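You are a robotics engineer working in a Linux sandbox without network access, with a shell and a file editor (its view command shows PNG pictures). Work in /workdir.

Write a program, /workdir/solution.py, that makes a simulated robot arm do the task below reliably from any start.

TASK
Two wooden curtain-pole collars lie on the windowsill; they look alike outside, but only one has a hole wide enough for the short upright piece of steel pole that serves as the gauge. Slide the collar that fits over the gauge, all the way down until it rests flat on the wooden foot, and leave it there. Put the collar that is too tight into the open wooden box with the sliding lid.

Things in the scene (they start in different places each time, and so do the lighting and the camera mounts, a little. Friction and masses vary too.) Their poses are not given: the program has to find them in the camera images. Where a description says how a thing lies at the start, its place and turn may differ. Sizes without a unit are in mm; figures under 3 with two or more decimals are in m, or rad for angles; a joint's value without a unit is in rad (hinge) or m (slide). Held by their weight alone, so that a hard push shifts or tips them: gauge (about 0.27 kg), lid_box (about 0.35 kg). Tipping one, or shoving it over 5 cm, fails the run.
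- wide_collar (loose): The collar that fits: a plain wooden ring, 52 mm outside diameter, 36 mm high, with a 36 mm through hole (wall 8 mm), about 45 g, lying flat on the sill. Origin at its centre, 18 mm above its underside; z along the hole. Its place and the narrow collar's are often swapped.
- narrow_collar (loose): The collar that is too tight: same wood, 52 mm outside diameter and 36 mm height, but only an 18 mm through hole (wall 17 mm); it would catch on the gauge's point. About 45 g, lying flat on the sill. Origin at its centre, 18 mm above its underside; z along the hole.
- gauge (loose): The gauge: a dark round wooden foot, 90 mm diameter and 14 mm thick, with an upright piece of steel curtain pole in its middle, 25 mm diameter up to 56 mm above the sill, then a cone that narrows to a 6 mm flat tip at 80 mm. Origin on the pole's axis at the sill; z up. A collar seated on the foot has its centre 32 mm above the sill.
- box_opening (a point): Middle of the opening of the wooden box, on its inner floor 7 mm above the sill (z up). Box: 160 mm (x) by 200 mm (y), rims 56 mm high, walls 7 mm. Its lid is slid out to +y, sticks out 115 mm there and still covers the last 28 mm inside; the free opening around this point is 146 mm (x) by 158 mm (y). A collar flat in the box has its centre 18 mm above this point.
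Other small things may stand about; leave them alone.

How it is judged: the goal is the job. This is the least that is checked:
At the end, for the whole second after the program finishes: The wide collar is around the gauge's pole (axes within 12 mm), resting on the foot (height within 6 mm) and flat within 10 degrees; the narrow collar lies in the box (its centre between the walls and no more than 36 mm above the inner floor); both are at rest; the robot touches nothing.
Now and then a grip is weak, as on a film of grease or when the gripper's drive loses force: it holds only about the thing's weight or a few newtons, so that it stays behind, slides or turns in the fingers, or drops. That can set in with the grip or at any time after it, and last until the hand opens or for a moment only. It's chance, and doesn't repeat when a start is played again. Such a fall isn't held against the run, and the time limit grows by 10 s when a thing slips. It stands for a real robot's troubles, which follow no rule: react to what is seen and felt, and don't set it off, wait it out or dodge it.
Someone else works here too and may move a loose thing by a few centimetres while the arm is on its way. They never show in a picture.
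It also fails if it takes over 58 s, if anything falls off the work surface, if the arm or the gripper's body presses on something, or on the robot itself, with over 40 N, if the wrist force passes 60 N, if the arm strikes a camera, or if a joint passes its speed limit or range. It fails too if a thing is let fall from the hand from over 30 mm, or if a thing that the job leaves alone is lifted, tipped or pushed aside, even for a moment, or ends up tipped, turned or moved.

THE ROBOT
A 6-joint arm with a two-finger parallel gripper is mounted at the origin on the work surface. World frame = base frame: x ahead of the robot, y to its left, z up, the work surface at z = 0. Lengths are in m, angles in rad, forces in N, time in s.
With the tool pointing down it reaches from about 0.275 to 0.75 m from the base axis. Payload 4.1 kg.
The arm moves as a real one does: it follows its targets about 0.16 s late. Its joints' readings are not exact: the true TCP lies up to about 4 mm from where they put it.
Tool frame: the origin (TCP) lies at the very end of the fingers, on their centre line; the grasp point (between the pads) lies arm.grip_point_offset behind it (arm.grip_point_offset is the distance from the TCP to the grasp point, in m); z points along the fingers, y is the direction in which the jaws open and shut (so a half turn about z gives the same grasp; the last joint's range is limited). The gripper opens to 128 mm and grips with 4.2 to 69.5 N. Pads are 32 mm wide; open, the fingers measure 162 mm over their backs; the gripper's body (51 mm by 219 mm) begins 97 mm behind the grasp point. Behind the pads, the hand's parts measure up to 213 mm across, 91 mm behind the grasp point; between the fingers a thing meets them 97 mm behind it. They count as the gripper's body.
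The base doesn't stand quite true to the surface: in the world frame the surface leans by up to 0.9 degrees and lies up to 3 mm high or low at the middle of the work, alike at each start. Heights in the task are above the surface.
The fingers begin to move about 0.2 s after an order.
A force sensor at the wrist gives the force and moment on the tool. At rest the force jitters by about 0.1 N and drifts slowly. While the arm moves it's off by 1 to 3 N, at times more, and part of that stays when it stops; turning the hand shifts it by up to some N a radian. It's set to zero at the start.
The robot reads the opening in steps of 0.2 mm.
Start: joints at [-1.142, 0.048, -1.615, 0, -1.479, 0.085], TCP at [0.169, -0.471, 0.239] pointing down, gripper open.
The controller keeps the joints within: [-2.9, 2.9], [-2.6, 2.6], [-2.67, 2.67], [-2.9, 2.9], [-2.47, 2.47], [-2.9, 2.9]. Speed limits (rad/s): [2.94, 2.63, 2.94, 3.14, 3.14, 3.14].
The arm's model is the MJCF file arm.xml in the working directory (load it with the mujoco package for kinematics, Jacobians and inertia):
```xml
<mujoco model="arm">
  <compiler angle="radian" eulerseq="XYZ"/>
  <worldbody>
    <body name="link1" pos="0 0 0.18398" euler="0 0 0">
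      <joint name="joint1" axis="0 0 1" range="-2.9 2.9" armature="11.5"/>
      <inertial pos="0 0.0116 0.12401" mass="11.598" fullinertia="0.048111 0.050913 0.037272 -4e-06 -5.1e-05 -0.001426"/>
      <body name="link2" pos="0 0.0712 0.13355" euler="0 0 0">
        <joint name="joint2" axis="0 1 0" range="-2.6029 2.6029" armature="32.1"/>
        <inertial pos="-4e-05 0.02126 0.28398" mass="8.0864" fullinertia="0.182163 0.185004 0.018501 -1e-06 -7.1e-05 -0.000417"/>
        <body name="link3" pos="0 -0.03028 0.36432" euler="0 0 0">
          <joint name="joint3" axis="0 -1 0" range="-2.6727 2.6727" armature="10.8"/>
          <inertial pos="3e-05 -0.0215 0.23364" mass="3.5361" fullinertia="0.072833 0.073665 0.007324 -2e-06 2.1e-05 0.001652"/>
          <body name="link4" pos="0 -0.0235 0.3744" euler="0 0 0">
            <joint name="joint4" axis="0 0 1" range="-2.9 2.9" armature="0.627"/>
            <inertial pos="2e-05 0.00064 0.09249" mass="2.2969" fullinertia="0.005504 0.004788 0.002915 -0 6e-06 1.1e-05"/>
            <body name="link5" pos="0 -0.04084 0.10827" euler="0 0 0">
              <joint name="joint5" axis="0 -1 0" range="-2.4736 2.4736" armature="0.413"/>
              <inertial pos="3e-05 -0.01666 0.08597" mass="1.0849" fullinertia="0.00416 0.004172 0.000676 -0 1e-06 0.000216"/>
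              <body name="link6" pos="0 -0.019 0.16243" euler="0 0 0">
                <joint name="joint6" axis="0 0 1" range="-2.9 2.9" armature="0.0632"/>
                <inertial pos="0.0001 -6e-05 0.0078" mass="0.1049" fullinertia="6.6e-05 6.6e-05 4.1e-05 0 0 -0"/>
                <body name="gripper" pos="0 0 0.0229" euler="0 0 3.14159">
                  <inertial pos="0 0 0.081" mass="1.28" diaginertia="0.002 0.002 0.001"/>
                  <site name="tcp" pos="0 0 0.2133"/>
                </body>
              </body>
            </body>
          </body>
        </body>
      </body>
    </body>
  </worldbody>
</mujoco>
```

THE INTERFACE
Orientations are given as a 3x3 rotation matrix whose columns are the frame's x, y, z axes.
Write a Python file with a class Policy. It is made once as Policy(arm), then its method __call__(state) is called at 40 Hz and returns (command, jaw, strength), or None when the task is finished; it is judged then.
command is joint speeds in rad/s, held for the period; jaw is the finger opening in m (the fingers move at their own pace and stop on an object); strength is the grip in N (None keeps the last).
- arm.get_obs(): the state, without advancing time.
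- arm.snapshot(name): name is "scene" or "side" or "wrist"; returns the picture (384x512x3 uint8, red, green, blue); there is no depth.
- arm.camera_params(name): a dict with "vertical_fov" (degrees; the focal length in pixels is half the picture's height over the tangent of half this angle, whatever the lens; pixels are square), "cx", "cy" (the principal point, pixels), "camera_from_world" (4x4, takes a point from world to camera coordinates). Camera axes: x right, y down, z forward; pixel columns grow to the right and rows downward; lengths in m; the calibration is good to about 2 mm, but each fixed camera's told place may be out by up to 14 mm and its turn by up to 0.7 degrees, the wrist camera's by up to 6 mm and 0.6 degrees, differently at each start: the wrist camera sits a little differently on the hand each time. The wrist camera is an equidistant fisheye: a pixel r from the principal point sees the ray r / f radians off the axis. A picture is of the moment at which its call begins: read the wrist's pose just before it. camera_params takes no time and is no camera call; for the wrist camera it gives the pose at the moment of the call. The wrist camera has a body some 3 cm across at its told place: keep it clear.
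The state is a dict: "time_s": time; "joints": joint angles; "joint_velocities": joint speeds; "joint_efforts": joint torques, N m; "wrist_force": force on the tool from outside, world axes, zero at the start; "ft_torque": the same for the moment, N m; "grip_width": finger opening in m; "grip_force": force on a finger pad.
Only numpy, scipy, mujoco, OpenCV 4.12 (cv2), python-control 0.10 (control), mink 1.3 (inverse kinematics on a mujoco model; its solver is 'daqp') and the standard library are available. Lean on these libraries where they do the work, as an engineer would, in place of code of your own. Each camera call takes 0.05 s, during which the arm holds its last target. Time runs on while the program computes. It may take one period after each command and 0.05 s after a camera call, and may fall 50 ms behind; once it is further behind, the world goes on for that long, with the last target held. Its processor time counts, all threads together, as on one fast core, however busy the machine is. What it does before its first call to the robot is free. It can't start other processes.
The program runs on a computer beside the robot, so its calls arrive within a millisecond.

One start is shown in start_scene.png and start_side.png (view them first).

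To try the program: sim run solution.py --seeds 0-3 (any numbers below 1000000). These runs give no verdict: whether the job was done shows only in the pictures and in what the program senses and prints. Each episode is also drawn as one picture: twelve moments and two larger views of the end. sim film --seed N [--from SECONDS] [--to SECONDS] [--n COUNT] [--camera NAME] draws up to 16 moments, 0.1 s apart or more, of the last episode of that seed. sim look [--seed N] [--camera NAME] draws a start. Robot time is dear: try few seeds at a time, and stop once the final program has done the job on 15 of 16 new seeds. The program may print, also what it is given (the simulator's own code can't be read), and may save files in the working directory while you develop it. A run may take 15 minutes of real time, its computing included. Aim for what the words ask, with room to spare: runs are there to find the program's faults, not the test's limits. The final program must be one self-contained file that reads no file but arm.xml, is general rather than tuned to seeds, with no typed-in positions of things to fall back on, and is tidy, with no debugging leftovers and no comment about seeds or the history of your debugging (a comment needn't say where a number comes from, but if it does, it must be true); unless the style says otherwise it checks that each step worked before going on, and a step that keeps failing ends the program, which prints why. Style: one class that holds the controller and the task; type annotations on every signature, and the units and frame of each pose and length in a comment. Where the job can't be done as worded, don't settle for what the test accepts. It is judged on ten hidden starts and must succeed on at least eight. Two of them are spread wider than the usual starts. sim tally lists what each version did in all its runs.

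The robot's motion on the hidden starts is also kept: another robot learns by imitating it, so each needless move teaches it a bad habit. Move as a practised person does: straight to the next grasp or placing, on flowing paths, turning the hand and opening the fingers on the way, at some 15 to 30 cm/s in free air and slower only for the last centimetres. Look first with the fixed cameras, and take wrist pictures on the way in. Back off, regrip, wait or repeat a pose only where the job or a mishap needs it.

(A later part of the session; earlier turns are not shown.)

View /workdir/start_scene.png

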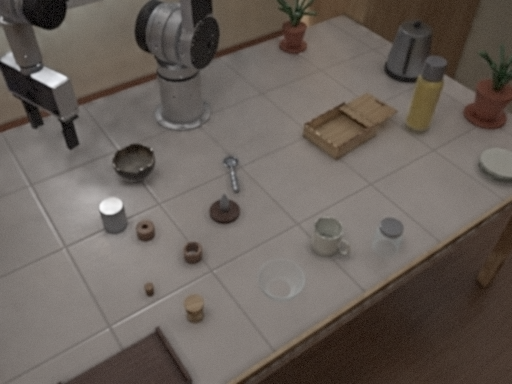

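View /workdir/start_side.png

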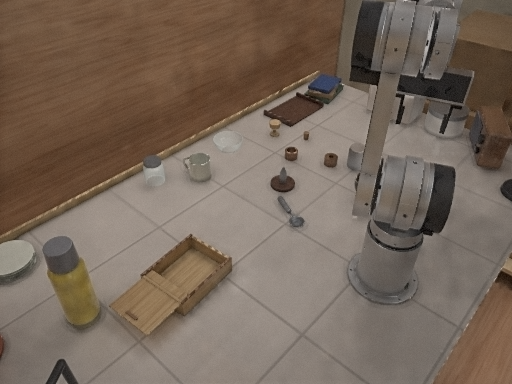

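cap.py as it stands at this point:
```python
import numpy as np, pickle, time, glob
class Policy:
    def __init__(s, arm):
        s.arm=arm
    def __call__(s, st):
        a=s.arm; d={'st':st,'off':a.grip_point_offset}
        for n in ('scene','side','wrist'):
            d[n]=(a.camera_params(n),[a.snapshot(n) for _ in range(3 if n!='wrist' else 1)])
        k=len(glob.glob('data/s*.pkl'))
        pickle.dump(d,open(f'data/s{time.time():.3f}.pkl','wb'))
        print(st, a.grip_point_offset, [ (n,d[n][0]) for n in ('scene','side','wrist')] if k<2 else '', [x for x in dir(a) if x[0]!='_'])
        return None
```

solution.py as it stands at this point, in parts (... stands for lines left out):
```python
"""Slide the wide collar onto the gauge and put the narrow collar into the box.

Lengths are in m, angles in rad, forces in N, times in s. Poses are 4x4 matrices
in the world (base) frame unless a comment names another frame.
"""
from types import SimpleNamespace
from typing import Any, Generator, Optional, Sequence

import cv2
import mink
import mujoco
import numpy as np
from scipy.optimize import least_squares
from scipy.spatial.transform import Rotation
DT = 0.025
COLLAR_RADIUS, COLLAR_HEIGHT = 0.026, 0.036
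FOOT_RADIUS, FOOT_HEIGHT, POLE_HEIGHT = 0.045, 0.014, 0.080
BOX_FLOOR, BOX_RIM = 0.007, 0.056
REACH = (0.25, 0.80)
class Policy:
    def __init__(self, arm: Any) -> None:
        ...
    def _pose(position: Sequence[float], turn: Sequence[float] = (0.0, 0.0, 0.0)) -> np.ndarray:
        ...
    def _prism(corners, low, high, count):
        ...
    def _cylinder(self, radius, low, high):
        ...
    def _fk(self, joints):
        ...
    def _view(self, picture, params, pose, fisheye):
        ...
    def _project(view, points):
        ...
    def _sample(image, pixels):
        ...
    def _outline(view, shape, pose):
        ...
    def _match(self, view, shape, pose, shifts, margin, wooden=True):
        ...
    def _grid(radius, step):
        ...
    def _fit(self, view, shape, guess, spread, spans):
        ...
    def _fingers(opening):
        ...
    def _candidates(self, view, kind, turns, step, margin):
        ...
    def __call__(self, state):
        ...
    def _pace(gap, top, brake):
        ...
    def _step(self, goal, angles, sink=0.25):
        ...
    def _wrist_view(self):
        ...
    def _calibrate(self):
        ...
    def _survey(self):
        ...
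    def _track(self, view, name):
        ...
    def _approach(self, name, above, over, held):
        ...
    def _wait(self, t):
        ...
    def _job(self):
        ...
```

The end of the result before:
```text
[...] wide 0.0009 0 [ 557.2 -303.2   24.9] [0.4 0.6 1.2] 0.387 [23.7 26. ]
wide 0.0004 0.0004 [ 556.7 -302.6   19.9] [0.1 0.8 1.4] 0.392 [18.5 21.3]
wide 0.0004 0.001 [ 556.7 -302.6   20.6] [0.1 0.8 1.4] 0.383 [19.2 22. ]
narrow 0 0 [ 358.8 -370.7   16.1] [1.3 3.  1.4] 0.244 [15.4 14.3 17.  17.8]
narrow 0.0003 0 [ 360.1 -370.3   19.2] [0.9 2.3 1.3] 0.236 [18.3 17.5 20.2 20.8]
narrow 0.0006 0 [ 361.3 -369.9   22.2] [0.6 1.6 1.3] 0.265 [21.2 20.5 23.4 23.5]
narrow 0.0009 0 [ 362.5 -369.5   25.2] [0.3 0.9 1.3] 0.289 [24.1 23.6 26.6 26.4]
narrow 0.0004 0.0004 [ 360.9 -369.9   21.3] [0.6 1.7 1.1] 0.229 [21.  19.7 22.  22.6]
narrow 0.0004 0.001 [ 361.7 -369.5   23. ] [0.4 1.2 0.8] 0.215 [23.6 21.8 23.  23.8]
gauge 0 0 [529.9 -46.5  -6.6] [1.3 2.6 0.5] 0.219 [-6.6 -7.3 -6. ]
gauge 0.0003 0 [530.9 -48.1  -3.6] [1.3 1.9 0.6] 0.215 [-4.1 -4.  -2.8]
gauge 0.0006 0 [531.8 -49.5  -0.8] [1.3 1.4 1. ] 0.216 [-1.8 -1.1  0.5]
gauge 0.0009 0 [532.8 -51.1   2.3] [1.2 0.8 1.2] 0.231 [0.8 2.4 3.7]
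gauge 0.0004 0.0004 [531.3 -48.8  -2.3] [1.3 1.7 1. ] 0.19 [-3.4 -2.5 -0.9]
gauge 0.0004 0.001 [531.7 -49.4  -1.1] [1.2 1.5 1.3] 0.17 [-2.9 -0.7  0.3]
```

```bash
cd /workdir; cat > solution.py <<'E'
"""Slide the wide collar onto the gauge and put the narrow collar into the box.

The fixed cameras find the things roughly. On the way in, the wrist camera refines
them by fitting their outlines, and measures how a collar sits between the fingers.

Lengths are in m, angles in rad, forces in N and times in s. A pose is a 4x4 matrix.
Poses and points are in the world (base) frame unless a comment names another frame.
"""
from copy import copy
from types import SimpleNamespace
from typing import Any, Generator, Optional, Sequence

import cv2
import mink
import mujoco
import numpy as np
from scipy.spatial.transform import Rotation

View = SimpleNamespace  # a picture's feature maps with its camera's model and pose
Step = Generator[None, None, Optional[str]]  # yields each period; returns None or what went wrong

# The things (m; heights above the sill).
COLLAR_RADIUS, COLLAR_HEIGHT = 0.026, 0.036
HOLE_RADIUS = {"wide": 0.018, "narrow": 0.009}
FOOT_RADIUS, FOOT_HEIGHT = 0.045, 0.014
BOX_FLOOR, BOX_RIM = 0.007, 0.056
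RIM_INSET, RIM_DROP = 0.0005, 0.001  # a rim's outline shows this far inside the nominal size (radial, axial)
REACH = (0.24, 0.79)  # distances from the base axis between which things are looked for

# The hand (m, tool frame).
PAD_HALF_WIDTH, FINGER_THICKNESS = 0.016, 0.017
JAW_OPEN, JAW_SHUT, JAW_EMPTY = 0.070, 0.040, 0.047  # below JAW_EMPTY no collar is held
GRASP_DEPTH = 0.009  # the fingertips reach this far past a collar's centre
GRIP = 10.0  # N; low enough that a collar slides in the fingers before a contact gets hard

# Motion.
PERIOD = 0.025  # s
SPEED, TOUCH_SPEED = 0.28, 0.014  # m/s
ACCELERATION = 0.9  # m/s^2
TURN_SPEED, TURN_ACCELERATION = 1.3, 5.0  # rad/s, rad/s^2
JOINT_SPEED = 2.4  # rad/s
CLEAR_HEIGHT = 0.095  # m above the sill; clears the gauge and the small things about
TOUCH_FORCE, BUMP_FORCE = 3.5, 9.0  # N
LOOK_PERIOD = 0.3  # s between wrist pictures
ATTEMPTS = 6  # per collar


class Policy:
    """Perception, motion control and the task's sequence."""

    def __init__(self, arm: Any) -> None:
        cv2.setNumThreads(1)
        self.arm = arm
        model = mujoco.MjModel.from_xml_path("arm.xml")
        self.sensed = mink.Configuration(model)
        self.target = mink.Configuration(model)
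        self.tcp_task = mink.FrameTask("tcp", "site", position_cost=1.0, orientation_cost=0.3)
        self.ik_limits = [mink.ConfigurationLimit(model, min_distance_from_limits=0.05)]
        self.shapes = self._shapes()
        # A collar's ways to rest on the sill, with its centre over the origin.
        self.upright = [self._pose([0, 0, COLLAR_HEIGHT / 2])]
        self.lying = [self._pose([0, 0, COLLAR_RADIUS], np.pi / 2 * np.array([np.cos(a), np.sin(a), 0]))
                      for a in np.arange(8) * np.pi / 8]

        self.state: dict[str, Any] = {}
        self.hand = np.eye(4)  # measured pose of the tool
        self.position, self.velocity = np.zeros(3), np.zeros(3)  # TCP reference (m, m/s)
        self.angles, self.spin = np.zeros(2), np.zeros(2)  # heading of tool x, pitch about the jaw axis
        self.jaw = JAW_OPEN
        self.mount = np.eye(4)  # wrist camera's pose in the tool frame
        self.held = np.eye(4)  # gripped collar's pose in the tool frame
        self.things: dict[str, np.ndarray] = {}  # poses of "wide", "narrow", "gauge" and "box"
        self.sill_points: dict[str, np.ndarray] = {}  # where the wrist camera saw things stand
        self.fallen: set[str] = set()  # collars that may no longer stand flat
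        self.recent: list[View] = []  # the latest wrist views
        self.last_look, self.owed_periods = -np.inf, 0
        self.script = self._job()

    def __call__(self, state: dict[str, Any]) -> Optional[tuple[np.ndarray, float, float]]:
        self._sense(state)
        try:
            next(self.script)
        except StopIteration as end:
            print(f"Stopped: {end.value}." if end.value else "Done: both collars are in place.")
            return None
        return self._joint_speeds(), self.jaw, GRIP

    # ------------------------------------------------------------------ the task

    def _job(self) -> Step:
        self.target.update(self.state["joints"])
        self.position = self.hand[:3, 3].copy()
        self.angles[0] = np.arctan2(self.hand[1, 0], self.hand[0, 0])
        self._calibrate_wrist()
        for _ in range(3):
            trouble = self._survey()
            if not trouble:
                break
        if not trouble:
            trouble = yield from self._deliver("wide", "gauge")
        if not trouble:
            trouble = yield from self._deliver("narrow", "box")
        yield from self._rise(CLEAR_HEIGHT)
        return trouble

    def _deliver(self, name: str, place: str) -> Step:
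        """Bring a collar to its place, finding and fetching it again after a mishap."""
        trouble = None
        for _ in range(ATTEMPTS):
            trouble = yield from self._pick(name)
            if not trouble:
                trouble = yield from self._put(name, place)
            if not trouble:
                return None
            print(f"{self.state['time_s']:.1f} s, {name} collar: {trouble}.")
            view = yield from self._withdraw()
            if self._in_place(view, name, place):
                return None
            if name in self.fallen:
                trouble = yield from self._find_again(name, place)
                if trouble or self._inside(name, place):
                    return trouble
        return f"the {name} collar failed {ATTEMPTS} times; the last time {trouble}"

    def _pick(self, name: str) -> Step:
        """Go to a collar while watching it, and grip it from above."""
        self.jaw = JAW_OPEN
        angles = np.array([self._easy_heading(self.things[name]), 0.0])
        steady, seen_at, calm = False, self.state["time_s"], self.state["wrist_force"][2]
        deadline = seen_at + 10.0
        while True:
            goal = self.things[name][:3, 3] - GRASP_DEPTH * np.array([0, 0, 1.0])  # TCP
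            miss = self._miss(goal, angles)
            if steady and miss < 0.003 and self.position[2] - goal[2] < 0.003:
                break
            height = self.hand[2, 3] - goal[2]
            if height > CLEAR_HEIGHT:
                calm = self.state["wrist_force"][2]
            elif self.state["wrist_force"][2] - calm > BUMP_FORCE:
                self._halt()
                self.fallen.add(name)
                return "the fingers met something on the way down"
            if miss > 0.05:
                seen_at = self.state["time_s"]
            if self.state["time_s"] > min(seen_at + 1.5, deadline):
                self.fallen.add(name)
                return "it is not to be seen at rest where it was expected"
            aim = self._funnel(goal, miss if steady else max(miss, 0.012), 0.0, 0.16)
            view = yield from self._move(aim, angles, look=miss < 0.3 and height > 0.055)
            moved = self._track(view, name) if view else None
            if moved is not None:
                seen_at, steady = self.state["time_s"], moved < 0.006
                if not steady and height < CLEAR_HEIGHT - 0.02:
                    self._halt()
                if name == "wide" and self._looks_narrow(view, self.things[name]):
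                    self.things["wide"], self.things["narrow"] = self.things["narrow"], self.things["wide"]
                    steady = False
                elif height > CLEAR_HEIGHT:
                    angles = self._grasp_angles(self.things[name], angles)
        return (yield from self._grip(name, goal, angles))

    def _grip(self, name: str, goal: np.ndarray, angles: np.ndarray) -> Step:
        """Shut the fingers at the TCP position goal; shut them anew once if the grip feels weak."""
        for retry in (False, True):
            if retry:
                yield from self._release()
            self.jaw, deadline = JAW_SHUT, self.state["time_s"] + 0.8
            while self.state["time_s"] < deadline and self.state["grip_force"] < 0.7 * GRIP:
                yield from self._move(goal, angles)
            if not JAW_EMPTY < self.state["grip_width"] < 2 * COLLAR_RADIUS + 0.008:
                self.fallen.add(name)
                return "the fingers did not shut on it"
            if self.state["grip_force"] >= 0.7 * GRIP:
                break
        # The pads centre the collar and leave it free to turn about the jaw axis only.
        held = np.linalg.inv(self.hand) @ self.things[name]
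        self.held = self._pose(held[:3, 3] * [1, 0, 1], [0, self._tilt(held), 0])
        return None

    def _put(self, name: str, place: str) -> Step:
        """Carry the gripped collar to its place, lower it until it touches, and let go."""
        source, gripped = self.things[name][:3, 3].copy(), self.held.copy()
        heading, source_heading = self._easy_heading(self.things[place]), self.angles[0]
        steady, going_back, seen_at = False, False, self.state["time_s"]
        calm, deadline = self.state["wrist_force"][2], seen_at + 12.0
        while True:
            if self.state["grip_width"] < JAW_EMPTY:
                self.fallen.add(name)
                self.things[name] = self.hand @ self.held
                return "it slipped out of the fingers"
            # A collar that is badly held, or was picked up on its side, is stood back on the sill.
            tilt = self._tilt(self.held)
            slid = self.held[2, 3] - gripped[2, 3] > 0.012 and np.hypot(*(self.position - source)[:2]) < 0.04
            going_back = going_back or slid or abs(tilt) > (0.35 if name == "wide" else 0.8)
            if going_back:
                spot, floor = source, self._sill(source)
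                angles = np.array([source_heading, np.clip(tilt, -0.6, 0.6)])
            else:
                spot = self.things[place][:3, 3]
                floor = spot[2] + (FOOT_HEIGHT if place == "gauge" else BOX_FLOOR)
                angles = np.array([heading, np.clip(tilt, -0.35, 0.35) if abs(tilt) > 0.07 else 0.0])
            offset, hang = self._hang(angles)
            goal = np.r_[spot[:2] - offset[:2], floor + hang]  # TCP when the collar touches down
            miss, left = self._miss(goal, angles), self.position[2] - goal[2]
            height = self.hand[2, 3] - goal[2]

            push = self.state["wrist_force"][2] - calm
            lowering = miss < 0.012 and self.velocity[2] < 0
            if lowering and push > (TOUCH_FORCE if height < 0.008 else BUMP_FORCE):
                self._halt()
                if height < 0.015 or (place == "box" and height < 0.025):
                    break
                print(f"{self.state['time_s']:.1f} s, {name} collar: it caught {height * 1000:.0f} mm too high.")
                steady, going_back = False, going_back or self.state["time_s"] > deadline - 5.0
                yield from self._rise(CLEAR_HEIGHT + hang)
                seen_at = self.state["time_s"]
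            elif miss < 0.003 and height < -0.004:
                break
            calm += (0.15 if lowering else 1.0) * push
            if miss > 0.05:
                seen_at = self.state["time_s"]
            going_back = going_back or (not steady and self.state["time_s"] > seen_at + 2.0)
            if self.state["time_s"] > deadline + 6.0:
                return "it could not be set down"

            aim = self._funnel(goal - [0, 0, 0.012], miss if steady or going_back else max(miss, 0.012), hang, 0.125)
            sink = TOUCH_SPEED + 4.5 * max(0.0, left - 0.004)
            view = yield from self._move(aim, angles, hang, sink, look=height > (0.07 if lowering else 0.02))
            if view:
                self._watch_held(view, name)
                moved = self._track(view, place) if miss < 0.3 and not going_back else None
                if moved is not None:
                    seen_at, steady = self.state["time_s"], moved < (0.005 if place == "gauge" else 0.015)

        self.things[name] = self.hand @ self.held
        self.fallen.add(name)
        if going_back:
            return "it was set back on the sill for a better grip"
        view = yield from self._withdraw()
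        return None if self._in_place(view, name, place) else f"it is not seen on the {place} after letting go"

    def _release(self) -> Step:
        """Open the fingers and keep still until they are off the collar."""
        self.jaw, deadline = JAW_OPEN, self.state["time_s"] + 1.0
        goal, angles = self.position.copy(), self.angles.copy()
        while self.state["grip_width"] < 2 * COLLAR_RADIUS + 0.002 and self.state["time_s"] < deadline:
            yield from self._move(goal, angles)
        return None

    def _withdraw(self) -> Generator[None, None, View]:
        """Let go and start upward; returns a wrist view taken on the way up."""
        yield from self._release()
        sill = self._sill(self.position)
        goal, angles = np.r_[self.position[:2], max(self.position[2], sill + CLEAR_HEIGHT + 0.015)], self.angles.copy()
        while True:
            view = yield from self._move(goal, angles, look=self.position[2] > sill + 0.07)
            if view:
                return view

    def _rise(self, height: float) -> Step:
        """Come to rest at least height (m) above the sill."""
        coast = self.position + self.velocity * np.linalg.norm(self.velocity) / (2 * 0.5)
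        goal, angles = np.r_[coast[:2], max(coast[2], self._sill(coast) + height)], self.angles.copy()
        while np.linalg.norm(goal - self.position) > 0.003 or np.linalg.norm(self.velocity) > 0.03:
            yield from self._move(goal, angles)
        return None

    def _find_again(self, name: str, place: str) -> Step:
        """Look for a lost collar: with the wrist camera, then the fixed ones, then from higher up."""
        other = self.things["narrow" if name == "wide" else "wide"][:2, 3]
        for height in (0.0, 0.2, 0.28, 0.28):
            if height:
                goal = np.r_[self.things[name][:2, 3], height]
                angles = np.array([np.arctan2(goal[1], goal[0]), 0.0])
                while self._miss(goal, angles) + abs(goal[2] - self.hand[2, 3]) > 0.01:
                    yield from self._move(goal, angles)
            else:
                yield from self._rise(CLEAR_HEIGHT + 0.015)
            for camera in ("wrist", "side", "scene"):
                view = self._wrist_view() if camera == "wrist" else self._fixed_view(camera)
                if camera == "wrist" and self._in_place(view, name, place):
                    self.things[name] = self.things[place] @ self.upright[0]
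                    return None
                for quality, pose in self._detect(view, "collar", self.upright + self.lying, name):
                    if quality > 0.45 and np.linalg.norm(pose[:2, 3] - other) > 0.045:
                        self.things[name] = pose
                        return None
        return f"the {name} collar is lost from sight"

    # ------------------------------------------------------------------ motion

    def _sense(self, state: dict[str, Any]) -> None:
        self.state = state
        self.sensed.update(state["joints"])
        self.hand = self.sensed.get_transform_frame_to_world("tcp", "site").as_matrix()

    def _joint_speeds(self) -> np.ndarray:
        """Joint speeds (rad/s) that bring the arm's target to the reference in one period."""
        before = self.target.q
        turn = mink.SO3.from_matrix(self._orientation(self.angles))
        self.tcp_task.set_target(mink.SE3.from_rotation_and_translation(turn, self.position))
        for _ in range(2):
            speeds = mink.solve_ik(self.target, [self.tcp_task], PERIOD, "daqp", 1e-6, limits=self.ik_limits)
            self.target.integrate_inplace(speeds, PERIOD)
        speeds = (self.target.q - before) / PERIOD
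        speeds /= max(1.0, np.abs(speeds).max() / JOINT_SPEED)
        self.target.update(before + speeds * PERIOD)
        return speeds

    def _move(self, goal: np.ndarray, angles: np.ndarray, hang: float = 0.0, sink: float = SPEED,
              look: bool = False) -> Generator[None, None, Optional[View]]:
        """Advance the reference one period toward the TCP position goal; may return a wrist view.

        hang (m) is how far the load hangs below the TCP, sink (m/s) the top speed downward.
        A picture holds the target for two periods: one is made up before it, one after it.
        """
        look = look and self.state["time_s"] - self.last_look >= LOOK_PERIOD
        sill = self._sill(self.position)
        for _ in range(1 + look + self.owed_periods):
            gap = goal - self.position
            # Among the things, the hand only makes small corrections sideways.
            free = np.clip((self.position[2] - hang - sill - CLEAR_HEIGHT + 0.025) / 0.03, 0.0, 1.0)
            if self._miss(goal, angles) < 0.012:
                free = 1.0
            climb = self._pace(gap[2:], sink, 0.4) if gap[2] < 0 else self._pace(gap[2:], SPEED, 0.6)
            wanted = np.r_[self._pace(gap[:2], SPEED * free, 0.5), climb]
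            change = wanted / max(1.0, np.linalg.norm(wanted) / SPEED) - self.velocity
            self.velocity = self.velocity + change / max(1.0, np.linalg.norm(change) / (ACCELERATION * PERIOD))
            self.position = self.position + self.velocity * PERIOD
            change = self._pace(angles - self.angles, TURN_SPEED * free, 3.0) - self.spin
            self.spin = self.spin + np.clip(change, -TURN_ACCELERATION * PERIOD, TURN_ACCELERATION * PERIOD)
            self.angles = self.angles + self.spin * PERIOD
        self.owed_periods = int(look)
        yield
        return self._wrist_view() if look else None

    def _halt(self) -> None:
        """Stop a descent at the height the arm has really reached."""
        self.position[2] = self.hand[2, 3]
        self.velocity, self.owed_periods = np.zeros(3), 0

    @staticmethod
    def _pace(gap: np.ndarray, top: float, braking: float) -> np.ndarray:
        """Velocity along gap, at most top, from which steady braking ends softly at its end."""
        size, soft = np.linalg.norm(gap) + 1e-9, braking / 12
        return gap / size * min(top, np.sqrt(soft ** 2 + 2 * braking * size) - soft)

    def _miss(self, goal: np.ndarray, angles: np.ndarray) -> float:
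        """How far (m) the fingers are from being lined up over the TCP position goal."""
        return float(np.hypot(*(goal - self.position)[:2]) + 0.04 * np.linalg.norm(angles - self.angles))

    def _funnel(self, goal: np.ndarray, miss: float, hang: float, cruise: float) -> np.ndarray:
        """The point to steer for: over goal, and the lower the better the hand is lined up."""
        heights = self._sill(goal) + hang + np.array([CLEAR_HEIGHT, CLEAR_HEIGHT + 0.02, cruise])
        return np.r_[goal[:2], np.interp(miss, [0.003, 0.012, 0.05, 0.22], np.r_[goal[2], heights])]

    @staticmethod
    def _orientation(angles: np.ndarray) -> np.ndarray:
        """The tool's rotation matrix for a heading and a pitch; at zero pitch it points down."""
        return Rotation.from_euler("ZYX", [angles[0], angles[1], np.pi]).as_matrix()

    def _easy_heading(self, pose: np.ndarray) -> float:
        """The heading nearest the present one that keeps the wrist camera outward at pose."""
        outward = np.arctan2(pose[1, 3], pose[0, 3])
        return float(np.clip(self.angles[0], outward - 0.5, outward + 0.5))

    @staticmethod
    def _tilt(held: np.ndarray) -> float:
        """The hand's pitch that stands a collar upright; held is its pose in the tool frame."""
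        return float((np.arctan2(held[0, 2], held[2, 2]) + np.pi / 2) % np.pi - np.pi / 2)

    def _hang(self, angles: np.ndarray) -> tuple[np.ndarray, float]:
        """The gripped collar's centre from the TCP (m), and how far it or a fingertip is below the TCP."""
        offset = self._orientation(angles) @ self.held[:3, 3]
        lean = abs(self._tilt(self.held) - angles[1])
        collar = COLLAR_HEIGHT / 2 * np.cos(lean) + COLLAR_RADIUS * np.sin(lean) - offset[2]
        return offset, float(max(collar, PAD_HALF_WIDTH * abs(np.sin(angles[1]))))

    def _grasp_angles(self, collar: np.ndarray, planned: np.ndarray) -> np.ndarray:
        """Heading and pitch for gripping the collar at the given pose."""
        centre, axis = collar[:3, 3], collar[:3, 2]
        outward = np.arctan2(centre[1], centre[0])
        if abs(axis[2]) < 0.5:
            # On its side: grip across it with the hand leaning, so that leaning the other way rights it.
            headings = np.arctan2(axis[1], axis[0]) + np.pi * np.arange(-2, 3)
            headings = headings[np.abs(headings - outward) < 2.0]
            heading = headings[np.abs(headings - planned[0]).argmin()]
            ahead = np.cos(heading - outward) * (0.56 - np.hypot(*centre[:2]))
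            pitch = planned[1] if planned[1] and abs(heading - planned[0]) < 1 else -np.copysign(0.45, ahead)
            return np.array([heading, pitch])
        headings = planned[0] + np.radians(np.arange(-180, 181, 7.5))
        headings = headings[np.abs(headings - outward) < 1.8]
        cost = self._crowding(collar, headings) + 0.25 * np.abs(headings - planned[0])
        return np.array([headings[cost.argmin()], 0.0])

    # ------------------------------------------------------------------ finding the things

    def _survey(self) -> Optional[str]:
        """Find all four things with the fixed cameras; returns what is missing, if anything."""
        views = [self._fixed_view("scene"), self._fixed_view("side")]
        box_turns = [self._pose([0, 0, 0], [0, 0, a]) for a in np.arange(24) * np.pi / 12]
        for kind, rests, count in (("box", box_turns, 1), ("gauge", [np.eye(4)], 1), ("collar", self.upright, 2)):
            # Sightings of the same thing from both cameras are pooled.
            groups: list[list[tuple[float, np.ndarray, View]]] = []
            sightings = [(quality, pose, view) for view in views for quality, pose in self._detect(view, kind, rests)]
            for sighting in sorted(sightings, key=lambda s: -s[0]):
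                near = [g for g in groups if np.linalg.norm((g[0][1] - sighting[1])[:2, 3]) < 0.06
                        and len(g) == 1 and g[0][2] is not sighting[2]]
                if near:
                    near[0].append(sighting)
                elif all(np.linalg.norm((pose - sighting[1])[:2, 3]) > 0.06 for pose in self.things.values()):
                    groups.append([sighting])
            groups = sorted(groups, key=lambda g: -sum(s[0] ** 3 for s in g))[:count]
            if len(groups) < count or min(g[0][0] for g in groups) < 0.3:
                self.things.clear()
                return f"the fixed cameras do not show the {kind}"
            if kind == "collar":
                groups.sort(key=lambda g: -np.mean([self._wideness(view, pose) for _, pose, view in g]))
            for name, group in zip(("wide", "narrow") if kind == "collar" else (kind,), groups):
                self.things[name] = group[0][1].copy()
                self.things[name][:3, 3] = np.average([s[1][:3, 3] for s in group], 0, [s[0] for s in group])
        return None

    def _detect(self, view: View, kind: str, rests: list[np.ndarray], name: str = "") -> list[tuple[float, np.ndarray]]:
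        """Search the whole reach for a shape in the given resting poses; (quality, pose), best first."""
        step, margin, size = (0.02, 0.016, 0.1) if kind == "box" else (0.005, 0.006, 0.05 if view.fisheye else 0.1)
        tiles, shifts = self._grid(0.8, 2 * size), self._grid(size, step)
        likely = (cv2.blur(view.wood, (9, 9)) > 0.035) | (cv2.blur(view.pale, (9, 9)) < 0.4)
        likely = likely * view.clear
        peaks = []
        for tile in tiles[(tiles[:, 0] >= 0) & (np.hypot(tiles[:, 0], tiles[:, 1]) < REACH[1] + size)]:
            tile[2] = self._sill(tile)
            spots = tile + shifts + [0, 0, COLLAR_HEIGHT / 2]
            reach = np.hypot(spots[:, 0], spots[:, 1])
            tried = shifts[(self._sample(view, likely, spots[None])[0] > 0.5) & (reach > REACH[0]) & (reach < REACH[1])]
            for rest in rests if len(tried) else []:
                score = self._match(view, kind, self._shifted(rest, tile), tried, margin)
                while score.max() > 0.4:
                    best = score.argmax()
                    peaks.append((score[best], self._shifted(rest, tile + tried[best])))
                    score[np.linalg.norm(tried - tried[best], axis=1) < 0.045] = 0
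        found = []
        for score, pose in sorted(peaks, key=lambda p: -p[0]):
            if len(found) < 10 and sum(np.linalg.norm((pose - p)[:2, 3]) < 0.04 for _, p in found) < 1 + (len(rests) > 1):
                pose, support = self._refine(view, kind, pose, name in self.fallen)
                found.append((score * support, pose))
        return sorted(found, key=lambda f: -f[0])

    def _refine(self, view: View, kind: str, guess: np.ndarray, may_lean: bool) -> tuple[np.ndarray, float]:
        """Fit a thing that rests on the sill; only the wrist camera can tell its height."""
        rise = (0.008 if may_lean else 0.002) if view.fisheye else 0.0
        lean = 0.1 if may_lean and view.fisheye else 0.0
        turn = 0.2 if kind == "box" or abs(guess[2, 2]) < 0.5 else 0.0
        if kind == "box":
            spans = (16, 6, 3) if view.fisheye else (7, 4, 2)
        else:
            spans = (6, 3, 2) if view.fisheye else (2, 2)
        return self._fit(view, kind, guess, [0.02, 0.02, rise, lean, lean, turn], spans)

    def _track(self, view: View, name: str) -> Optional[float]:
        """Update a thing's pose from a wrist view; returns how far (m) it moved, or None if unseen."""
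        kind = "collar" if name in HOLE_RADIUS else name
        known, fallen = self.things[name], name in self.fallen
        spot = np.r_[known[:2, 3], self._sill(known[:3, 3])]
        if kind == "collar":
            guesses = [self._shifted(rest, spot) for rest in self.upright + (self.lying if fallen else [])]
        else:
            guesses = [self._shifted(known, spot - known[:3, 3])]
        step = 0.01 if kind == "box" else 0.005
        shifts = self._grid(0.04 if fallen else 0.07, step)
        if kind == "collar":  # keep off the other collar
            other = self.things["narrow" if name == "wide" else "wide"]
            apart = np.linalg.norm((spot + shifts - other[:3, 3])[:, :2], axis=1)
            shifts = shifts[apart >= np.minimum(0.04, np.linalg.norm(shifts, axis=1))]
        scores = [self._match(view, kind, guess, shifts, step) for guess in guesses]
        fits = []
        for i in {0, *np.argsort([-score.max() for score in scores])[:2]}:
            pose, support = self._refine(view, kind, self._shifted(guesses[i], shifts[scores[i].argmax()]), fallen)
            fits.append((scores[i].max() * support, support, pose))
        quality, support, pose = max(fits, key=lambda f: f[0])
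        if quality < 0.33 or support < 0.55:
            return None
        self.things[name] = pose
        if kind != "box" and not fallen:
            self.sill_points[name] = pose[:3, 3] - [0, 0, COLLAR_HEIGHT / 2 if kind == "collar" else 0.0]
        return float(np.linalg.norm((pose - known)[:2, 3]))

    def _sill(self, point: np.ndarray) -> float:
        """The sill's height (m) under point: a gently leaning plane through the places seen so far."""
        if not self.sill_points:
            return 0.0
        seen = np.array(list(self.sill_points.values()))
        rows = np.c_[seen[:, :2] - point[:2], np.ones(len(seen))] / 0.001
        prior = np.diag(1 / np.array([0.008, 0.008, 0.02]))
        return float(np.linalg.lstsq(np.vstack([rows, prior]), np.r_[seen[:, 2] / 0.001, 0, 0, 0], rcond=None)[0][2])

    def _watch_held(self, view: View, name: str) -> None:
        """Measure how the collar sits in the fingers, then mark what it hides in the view."""
        near = copy(view)
        near.pose = self.mount  # this view works in the tool frame
        kind = "ring" if name == "wide" else "collar"
        spread = [0.003, 0.001, 0.002, 0.0, 0.05, 0.0]
        pose, support = self._fit(near, kind, self.held, spread, (5, 2))
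        if support < 0.7:
            shifts = self._grid(0.016, 0.002)[:, [0, 2, 1]] + [0, 0, 0.01]
            shifts = shifts[np.abs(shifts[:, 0]) < 0.009]
            guesses = [self._pose([0, 0, -GRASP_DEPTH], [0, tilt, 0]) for tilt in np.arange(-8, 8) * np.pi / 16]
            scores = np.array([self._match(near, kind, guess, shifts, 0.002) for guess in guesses])
            i, j = np.unravel_index(scores.argmax(), scores.shape)
            slipped, more = self._fit(near, kind, self._shifted(guesses[i], shifts[j]), spread, (5, 2))
            if more > max(0.7, support + 0.2):
                pose, support = slipped, more
        if support > 0.6:
            self.held = pose
        points = 1.12 * self.shapes["collar"][:, 0] @ self.held[:3, :3].T + self.held[:3, 3]
        self._hide(view.clear, self._project(near, points))

    def _hole_contrast(self, view: View, tops: np.ndarray, radius: float) -> np.ndarray:
        """How plainly a hole's edge shows all round, for each centre in tops (n, 3) of a collar's top."""
        angles = np.arange(16) * np.pi / 8
        circle = np.c_[np.cos(angles), np.sin(angles), np.zeros(16)]
        inner, outer = (np.log(self._sample(view, view.rgb, tops[:, None] + r * circle) + 0.1)
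                        for r in (radius - 0.004, radius + 0.004))
        contrast = np.abs(inner - outer).max(-1) * self._sample(view, view.clear, tops[:, None] + radius * circle)
        return np.sort(contrast, axis=1)[:, 4:9].mean(1)

    def _wideness(self, view: View, collar: np.ndarray) -> float:
        """Above zero if the upright collar at this pose shows the wide hole, below for the narrow one."""
        top = collar[None, :3, 3] + [0, 0, COLLAR_HEIGHT / 2]
        wide, narrow = (self._hole_contrast(view, top, HOLE_RADIUS[name])[0] for name in ("wide", "narrow"))
        return float(wide - narrow)

    def _looks_narrow(self, view: View, collar: np.ndarray) -> bool:
        overhead = np.linalg.norm((view.pose - collar)[:2, 3]) < 0.2
        return bool(overhead and abs(collar[2, 2]) > 0.95 and self._wideness(view, collar) < -0.15)

    def _in_place(self, view: View, name: str, place: str) -> bool:
        """Whether a wrist view shows the collar's top where it is when seated or flat in the box."""
        floor, play = (FOOT_HEIGHT, 0.008) if place == "gauge" else (BOX_FLOOR, 0.056)
        tops = (self._grid(play, 0.002) + [0, 0, floor + COLLAR_HEIGHT]) @ self.things[place][:3, :3].T
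        return bool(self._hole_contrast(view, tops + self.things[place][:3, 3], HOLE_RADIUS[name]).max() > 0.25)

    def _inside(self, name: str, place: str) -> bool:
        """Whether the collar's last known pose is round the gauge's pole or between the box's walls."""
        offset = np.abs(np.linalg.solve(self.things[place], self.things[name])[:3, 3])  # in the place's frame
        return bool(offset[:2].max() < (0.006 if place == "gauge" else 0.062) and offset[2] < 0.04)

    def _crowding(self, collar: np.ndarray, headings: np.ndarray) -> np.ndarray:
        """For each heading, how plainly (0 to 1) something stands where a finger would come down.

        An edge counts where the recent wrist views agree on it at some height above the sill,
        which shadows and tile joints do not.
        """
        bearings, radii = np.arange(72) * np.pi / 36, np.arange(0.035, 0.072, 0.003)
        ring = radii[:, None, None] * np.c_[np.cos(bearings), np.sin(bearings), np.zeros(72)]
        heights = np.arange(0.014, 0.1, 0.005) - COLLAR_HEIGHT / 2
        points = collar[:3, 3] + ring.reshape(-1, 3) + heights[:, None, None] * [0, 0, 1]
        own = 1.2 * self.shapes["collar"][:, 0] @ collar[:3, :3].T + collar[:3, 3]
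        least, votes = np.ones(points.shape[:2], np.float32), np.zeros(points.shape[:2])
        for view in self.recent:
            clear = view.clear.copy()
            self._hide(clear, self._project(view, own))
            pixels = self._project(view, points)
            seen = cv2.remap(cv2.erode(clear, np.ones((9, 9))), pixels, None, cv2.INTER_NEAREST) > 0.5
            least = np.where(seen, np.minimum(least, cv2.remap(view.edges, pixels, None, cv2.INTER_LINEAR)), least)
            votes += seen
        solid = (least * (votes >= 2)).reshape(len(heights), len(radii), 72)
        solid = np.mean([np.roll(solid, k, axis=2) for k in range(-2, 3)], axis=0).max(0)
        relative = bearings - headings[:, None, None]
        ahead = np.abs(radii[:, None] * np.cos(relative)) - PAD_HALF_WIDTH
        beside = np.abs(radii[:, None] * np.sin(relative)) - JAW_OPEN / 2 - FINGER_THICKNESS
        gap = np.hypot(np.maximum(ahead, 0), np.maximum(beside, 0))  # m from a finger's footprint
        return (solid * np.clip(1 - gap / 0.02, 0, 1)).max((1, 2))

    # ------------------------------------------------------------------ cameras

    def _view(self, camera: str, params: dict[str, Any], pose: np.ndarray) -> View:
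        """Take a picture and work out its feature maps, with the grey sill as white."""
        picture = self.arm.snapshot(camera)
        some = picture[4::8, 4::8].reshape(-1, 3).astype(np.float32) + 1
        grey = some[(np.ptp(some, axis=1) < 0.2 * some[:, 1]) & (some[:, 1] > 60)]
        rgb = cv2.transform(picture.astype(np.float32), np.diag(1 / np.median(grey if len(grey) else some, axis=0)))
        red, green, blue = cv2.split(rgb)
        wood = cv2.blur(red - (green + blue) / 2, (3, 3)) / (cv2.blur(green, (3, 3)) + 0.15)
        pale = 2 * blue - red  # about 1 on the sill, near 0 on wood and on the fingers
        return View(pose=pose, fisheye=camera == "wrist", rgb=rgb, wood=wood, pale=pale,
                    plain=0.7 + 0.3 * pale - 2 * wood,  # like pale, but hardly lower in a shadow
                    clear=np.ones_like(red), centre=np.array([params["cx"], params["cy"]], np.float32),
                    focal=float(len(picture) / 2 / np.tan(np.radians(params["vertical_fov"]) / 2)))

    def _fixed_view(self, camera: str) -> View:
        params = self.arm.camera_params(camera)
        return self._view(camera, params, np.linalg.inv(params["camera_from_world"]))

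    def _wrist_view(self) -> View:
        """A wrist view with the hand's own parts masked out, and its edges without the tile joints."""
        self._sense(self.arm.get_obs())
        self.last_look = self.state["time_s"]
        view = self._view("wrist", self.arm.camera_params("wrist"), self.mount)
        half = self.state["grip_width"] / 2
        for side in (-1, 1):  # fingers, then the gripper's body (m, tool frame)
            self._hide(view.clear, self._project(view, np.array(
                [[x, side * (half + y), z] for x in (-0.017, 0.0175) for y in (-0.002, 0.019) for z in (0.001, -0.05, -0.1)])))
        body = self._project(view, np.linspace([0.018, -0.15, -0.1], [0.018, 0.15, -0.1], 9))
        cv2.fillPoly(view.clear, [np.vstack([body, body[[-1, 0]] + [0, 400]]).astype(np.int32)], 0.0)
        view.pose = self.hand @ self.mount

        flat, joint = cv2.GaussianBlur(view.pale, (0, 0), 1.0), np.ones((9, 9))
        flat = cv2.morphologyEx(cv2.morphologyEx(flat, cv2.MORPH_CLOSE, joint), cv2.MORPH_OPEN, joint)
        slope = cv2.magnitude(cv2.Sobel(flat, -1, 1, 0), cv2.Sobel(flat, -1, 0, 1))
        view.edges = np.clip(cv2.dilate(slope, np.ones((5, 5))) / 0.25 - 0.3, 0, 1)
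        self.recent = self.recent[-3:] + [view]
        return view

    def _calibrate_wrist(self) -> None:
        """Find how the wrist camera really sits on the hand from where it sees the fingers."""
        params = self.arm.camera_params("wrist")
        told = np.linalg.inv(params["camera_from_world"] @ self.hand)  # tool frame, as is all below
        view = self._view("wrist", params, told)
        lens = self._pose(told[:3, 3])
        self.shapes["fingers"] = self._fingers(self.state["grip_width"])
        self.shapes["fingers"][:, 0] -= told[:3, 3]
        shifts = self._grid(0.01, 0.001)
        guess = self._shifted(lens, shifts[self._match(view, "fingers", lens, shifts, 0.002).argmax()])
        seen, support = self._fit(view, "fingers", guess, [0.004] * 3 + [0.005] * 3, (6, 3, 2))
        self.mount = lens @ np.linalg.inv(seen) @ told if support > 0.6 else told

    @staticmethod
    def _project(view: View, points: np.ndarray) -> np.ndarray:
        """Pixels (..., 2) of points (..., 3)."""
        local = ((points - view.pose[:3, 3]) @ view.pose[:3, :3]).astype(np.float32)
        if view.fisheye:
            off_axis = np.hypot(local[..., 0], local[..., 1]) + 1e-9
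            scale = np.arctan2(off_axis, local[..., 2]) / off_axis
        else:
            scale = 1 / np.maximum(local[..., 2], 1e-3)
        return local[..., :2] * (view.focal * scale)[..., None] + view.centre

    def _sample(self, view: View, image: np.ndarray, points: np.ndarray) -> np.ndarray:
        """One of the view's maps at points (n, m, 3); zero outside the picture."""
        return cv2.remap(image, self._project(view, points), None, cv2.INTER_LINEAR)

    @staticmethod
    def _hide(clear: np.ndarray, pixels: np.ndarray) -> None:
        cv2.fillConvexPoly(clear, cv2.convexHull(pixels.astype(np.int32)), 0.0)

    # ------------------------------------------------------------------ outlines
    # A shape is an array (n, 4, 3) of samples along its edges, in its own frame (m):
    # a point, the edge's direction, and the outward normals of the two faces that meet there.

    def _outline(self, view: View, kind: str, pose: np.ndarray) -> tuple[np.ndarray, np.ndarray]:
        """The points of a shape's silhouette, and unit vectors that lead out of it across the rays."""
        point, along, first, second = (self.shapes[kind] @ pose[:3, :3].T).transpose(1, 0, 2)
        point = point + pose[:3, 3]
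        ray = point - view.pose[:3, 3]
        seen = (ray * first).sum(1) * (ray * second).sum(1) <= 0
        if kind == "ring":  # a hole's edge only shows where the ray passes through the hole
            local, towards = self.shapes[kind][:, 0], ray @ pose[:3, :3]
            far_end = local[:, :2] - 2 * local[:, 2:] * towards[:, :2] / (towards[:, 2:] + 1e-9)
            in_hole = np.hypot(local[:, 0], local[:, 1]) < COLLAR_RADIUS - 0.004
            seen &= ~in_hole | (np.linalg.norm(far_end, axis=1) < HOLE_RADIUS["wide"] - 0.001)
        out = np.cross(along[seen], ray[seen])
        out *= (np.sign((out * (first + second)[seen]).sum(1)) / np.linalg.norm(out, axis=1))[:, None]
        return point[seen], out

    def _match(self, view: View, kind: str, pose: np.ndarray, shifts: np.ndarray, margin: float) -> np.ndarray:
        """For each shift (m) of pose, how well (0 to 1) the thing is just inside its outline and the sill outside."""
        point, out = self._outline(view, kind, pose)
        inner, outer = (self._project(view, shifts[:, None] + (point + way * margin * out)) for way in (-1, 1))
        image = view.plain if kind == "box" else view.pale
        thing, sill, wood, clear_in, clear_out = (cv2.remap(layer, pixels, None, cv2.INTER_LINEAR) for layer, pixels in (
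            (image, inner), (image, outer), (view.wood, inner), (view.clear, inner), (view.clear, outer)))
        contrast = np.clip((sill - thing) / np.maximum(0.7 * sill, 0.3), 0, 1)
        if kind != "fingers":
            contrast *= np.clip(0.4 + wood / 0.07, 0, 1)
        clear = clear_in * clear_out
        return (contrast * clear).sum(1) / np.maximum(clear.sum(1), 0.45 * len(point))

    def _fit(self, view: View, kind: str, guess: np.ndarray, spread: Sequence[float],
             spans: Sequence[int]) -> tuple[np.ndarray, float]:
        """Fit an outline to the picture's edges; returns the pose and the share of it that they support.

        spread is the guess's uncertainty along (m) and about (rad) x, y and z;
        spans is how far (pixels) each round looks for the edges.
        """
        image = view.plain if kind == "box" else view.pale
        pose, moved, support = guess.copy(), np.zeros(6), 0.0
        for span in spans:
            point, out = self._outline(view, kind, pose)
            pixel = np.linalg.norm(point - view.pose[:3, 3], axis=1, keepdims=True) / view.focal  # m
            steps = np.arange(-span - 1.5, span + 1.6, 0.5)
            probes = point[:, None] + steps[:, None] * (pixel * out)[:, None]
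            profile = self._sample(view, image, probes)
            rise = profile[:, 4:] - profile[:, :-4]
            peak = rise[:, 1:-1].argmax(1) + 1
            before, top, after = (rise[np.arange(len(peak)), peak + k] for k in (-1, 0, 1))
            offset = steps[peak + 2] + 0.25 * (after - before) / np.maximum(2 * top - before - after, 1e-6)
            clear = self._sample(view, view.clear, probes).min(1) > 0.99
            good = clear & (top > 0.08) & (top >= np.maximum(before, after))
            if good.sum() < 10:
                return guess, 0.0
            slope = (np.c_[out, np.cross(point - pose[:3, 3], out)] / pixel)[good] * spread
            weight = np.ones(len(slope))
            for tolerance in (span, span / 2, 1.0, 0.7):  # least squares with the outliers weighted down
                step = np.linalg.lstsq(np.vstack([slope * weight[:, None], np.eye(6)]),
                                       np.r_[offset[good] * weight, -moved], rcond=None)[0]
                residual = slope @ step - offset[good]
                weight = 1 / np.hypot(1, residual / tolerance)
            moved += step
            change = step * spread
            pose[:3, 3] += change[:3]
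            pose[:3, :3] = Rotation.from_rotvec(change[3:]).as_matrix() @ pose[:3, :3]
            support = (np.abs(residual) < (2.0 if kind == "box" else 1.2)).sum() / clear.sum()
        return pose, float(support)

    def _shapes(self) -> dict[str, np.ndarray]:
        """Origins: a collar's centre; the gauge's axis and the middle of the box's opening, on the sill."""
        angles = np.arange(40) * np.pi / 20
        circle = np.c_[np.cos(angles), np.sin(angles)] / np.cos(np.pi / 40)
        half = COLLAR_HEIGHT / 2 - RIM_DROP
        collar = self._prism((COLLAR_RADIUS - RIM_INSET) * circle, -half, half, 1)
        hole = self._prism((HOLE_RADIUS["wide"] + RIM_INSET / 2) * circle[::-1], -half, half, 1)
        foot = self._prism((FOOT_RADIUS - 1.4 * RIM_INSET) * circle, RIM_DROP, FOOT_HEIGHT - RIM_DROP, 1)
        walls = np.array([(-0.08, -0.086), (0.08, -0.086), (0.08, 0.114), (-0.08, 0.114)])
        lid = np.array([(-0.075, 0.114), (0.075, 0.114), (0.075, 0.229), (-0.075, 0.229)])
        box = np.vstack([self._prism(walls, 0.0, BOX_RIM, 6), self._prism(lid, 0.047, 0.053, 4)])
        under_lid = np.isclose(box[:, 0, 1], 0.114) & (np.abs(box[:, 0, 0]) < 0.079)
        return {"collar": collar, "ring": np.vstack([collar, hole[hole[:, 1, 2] == 0]]),
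                "gauge": foot, "box": box[~under_lid]}

    @staticmethod
    def _prism(corners: np.ndarray, low: float, high: float, count: int) -> np.ndarray:
        """An upright prism over corners (m; anticlockwise, or clockwise for a hole), count samples a side."""
        start, up = np.c_[corners, np.zeros(len(corners))], np.array([0.0, 0.0, 1.0])
        side = np.roll(start, -1, axis=0) - start
        along = side / np.linalg.norm(side, axis=1, keepdims=True)
        wall = np.cross(along, up)
        edges = []
        for i, corner in enumerate(start):
            for share in (np.arange(count) + 0.5) / count:
                edges.append([corner + share * side[i] + low * up, along[i], wall[i], -up])
                edges.append([corner + share * side[i] + high * up, along[i], wall[i], up])
            for z in np.arange(low + 0.007, high - 0.004, 0.007):
                edges.append([corner + z * up, up, wall[i], wall[i - 1]])
        return np.array(edges)

    @staticmethod
    def _fingers(opening: float) -> np.ndarray:
        """The fingers' outline as the wrist camera sees it (m, tool frame), measured from its pictures."""
        lines = [((0.0145, 0.0015, 0), (0.0145, 0.0075, 0), (1, 0, 0), 4),  # from, to, outward, samples
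                 ((0.0157, 0.0100, 0), (0.0157, 0.0145, 0), (1, 0, 0), 3),
                 ((0.0157, 0.0152, -0.003), (0.0157, 0.0172, -0.080), (0, 1, 0), 10),
                 ((0.0095, 0.0008, 0), (0.002, 0.0049, 0), (0, -1, 0), 4),
                 ((-0.002, 0.0049, 0), (-0.0095, 0.0008, 0), (0, -1, 0), 4),
                 ((-0.0145, 0, -0.003), (-0.0145, 0, -0.040), (0, -1, 0), 6)]
        edges = np.array([[point + [0, opening / 2, 0], np.subtract(end, start), out, (0, 0, 0)]
                          for start, end, out, count in lines for point in np.linspace(start, end, count)])
        return np.vstack([edges, edges * [1, -1, 1]])

    @staticmethod
    def _pose(position: Sequence[float], turn: Sequence[float] = (0.0, 0.0, 0.0)) -> np.ndarray:
        """The pose at position (m), turned by the rotation vector turn (rad)."""
        pose = np.eye(4)
        pose[:3, :3], pose[:3, 3] = Rotation.from_rotvec(turn).as_matrix(), position
        return pose

    @staticmethod
    def _shifted(pose: np.ndarray, shift: np.ndarray) -> np.ndarray:
        moved = pose.copy()
        moved[:3, 3] += shift
        return moved

    @staticmethod
    def _grid(radius: float, step: float) -> np.ndarray:
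        """Shifts (n, 3) in x and y out to radius, step apart (m)."""
        ticks = np.arange(-round(radius / step), round(radius / step) + 1) * step
        return np.stack(np.meshgrid(ticks, ticks, [0.0]), -1).reshape(-1, 3)
E
cat > t5.py <<'E'
import pickle,glob,cv2,numpy as np,time
from solution import *
np.set_printoptions(precision=1,suppress=True,linewidth=200)
class A:
    def get_obs(s): return s.d['st']
    def camera_params(s,n): return s.d[n][0]
    def snapshot(s,n): return s.d[n][1][0]
for f in sorted(glob.glob('data/s*.pkl')):
    a=A();a.d=pickle.load(open(f,'rb'));P=Policy(a);P._sense(a.d['st'])
    o=P._detect; w=P._wideness; out=[]
    def det(v,k,r,n=''):
        x=o(v,k,r,n); out.append(k[0]+':'+','.join(f'{q:.2f}' for q,_ in x[:3])); return x
    def wd(v,p):
        x=w(v,p); out.append(f'w{x:.2f}'); return x
    P._detect=det;P._wideness=wd
    t=time.process_time();P._calibrate_wrist(); r=P._survey(); t=time.process_time()-t
    print(r,f'{t:.2f}',*out,'\n   ',*[(k,(v[:2,3]*1e3).round().tolist()) for k,v in P.things.items()], np.degrees(np.arctan2(P.things['box'][1,0],P.things['box'][0,0])).round())
E
OMP_NUM_THREADS=1 python3 t5.py
cat > t6.py <<'E'
import pickle,glob,cv2,numpy as np,time,sys
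from solution import *
np.set_printoptions(precision=1,suppress=True,linewidth=200)
class A:
    def get_obs(s): return s.p['st']
    def camera_params(s,n): return s.p['p']
    def snapshot(s,n): return s.p['im']
for f in sorted(glob.glob('data/r*.pkl'))[:2]:
  a=A();P=Policy(a);L=pickle.load(open(f,'rb'));P.mount=L['mount'];P.things={k:v.copy() for k,v in L['pics'][3]['things'].items()}
  fo=P._fit; last=[]
  def fit(*x):
    r=fo(*x); last.append(round(r[1],2)); return r
  P._fit=fit
  stage=0;was=False
  for p in L['pics'][3:]:
    a.p=p;held=p['st']['grip_width']<.06
    if held!=was:
        stage+=1;was=held; P.held=P._pose([0,0,-.01])
    t=time.process_time();v=P._wrist_view(); name=['wide','gauge','narrow','box','box'][stage]; last.clear(); o=''
    if held:
        P._watch_held(v,'wide' if stage==1 else 'narrow'); o=f'held {P.held[:3,3]*1e3} {np.degrees(P._tilt(P.held)):.1f}'
    m=P._track(v,name)
    if stage in(0,2): o=f'w {P._wideness(v,P.things[name]):.2f} '+' '.join(str(int(c*9.9)) for c in P._crowding(P.things[name],np.radians(np.arange(-90,90,10))))
    t=time.process_time()-t
    hc=[]
    for n,pl,fl,pa in(('wide','gauge',.014,.008),('narrow','box',.007,.056)):
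        tops=(P._grid(pa,.002)+[0,0,fl+.036])@P.things[pl][:3,:3].T+P.things[pl][:3,3]; hc.append(round(float(P._hole_contrast(v,tops,HOLE_RADIUS[n]).max()),2))
    print(f"{p['st']['time_s']:.2f} {t*1e3:.0f}ms",name,m and round(m*1e3,1),P.things[name][:3,3]*1e3,last,o,hc)
E
OMP_NUM_THREADS=1 python3 t6.py
```

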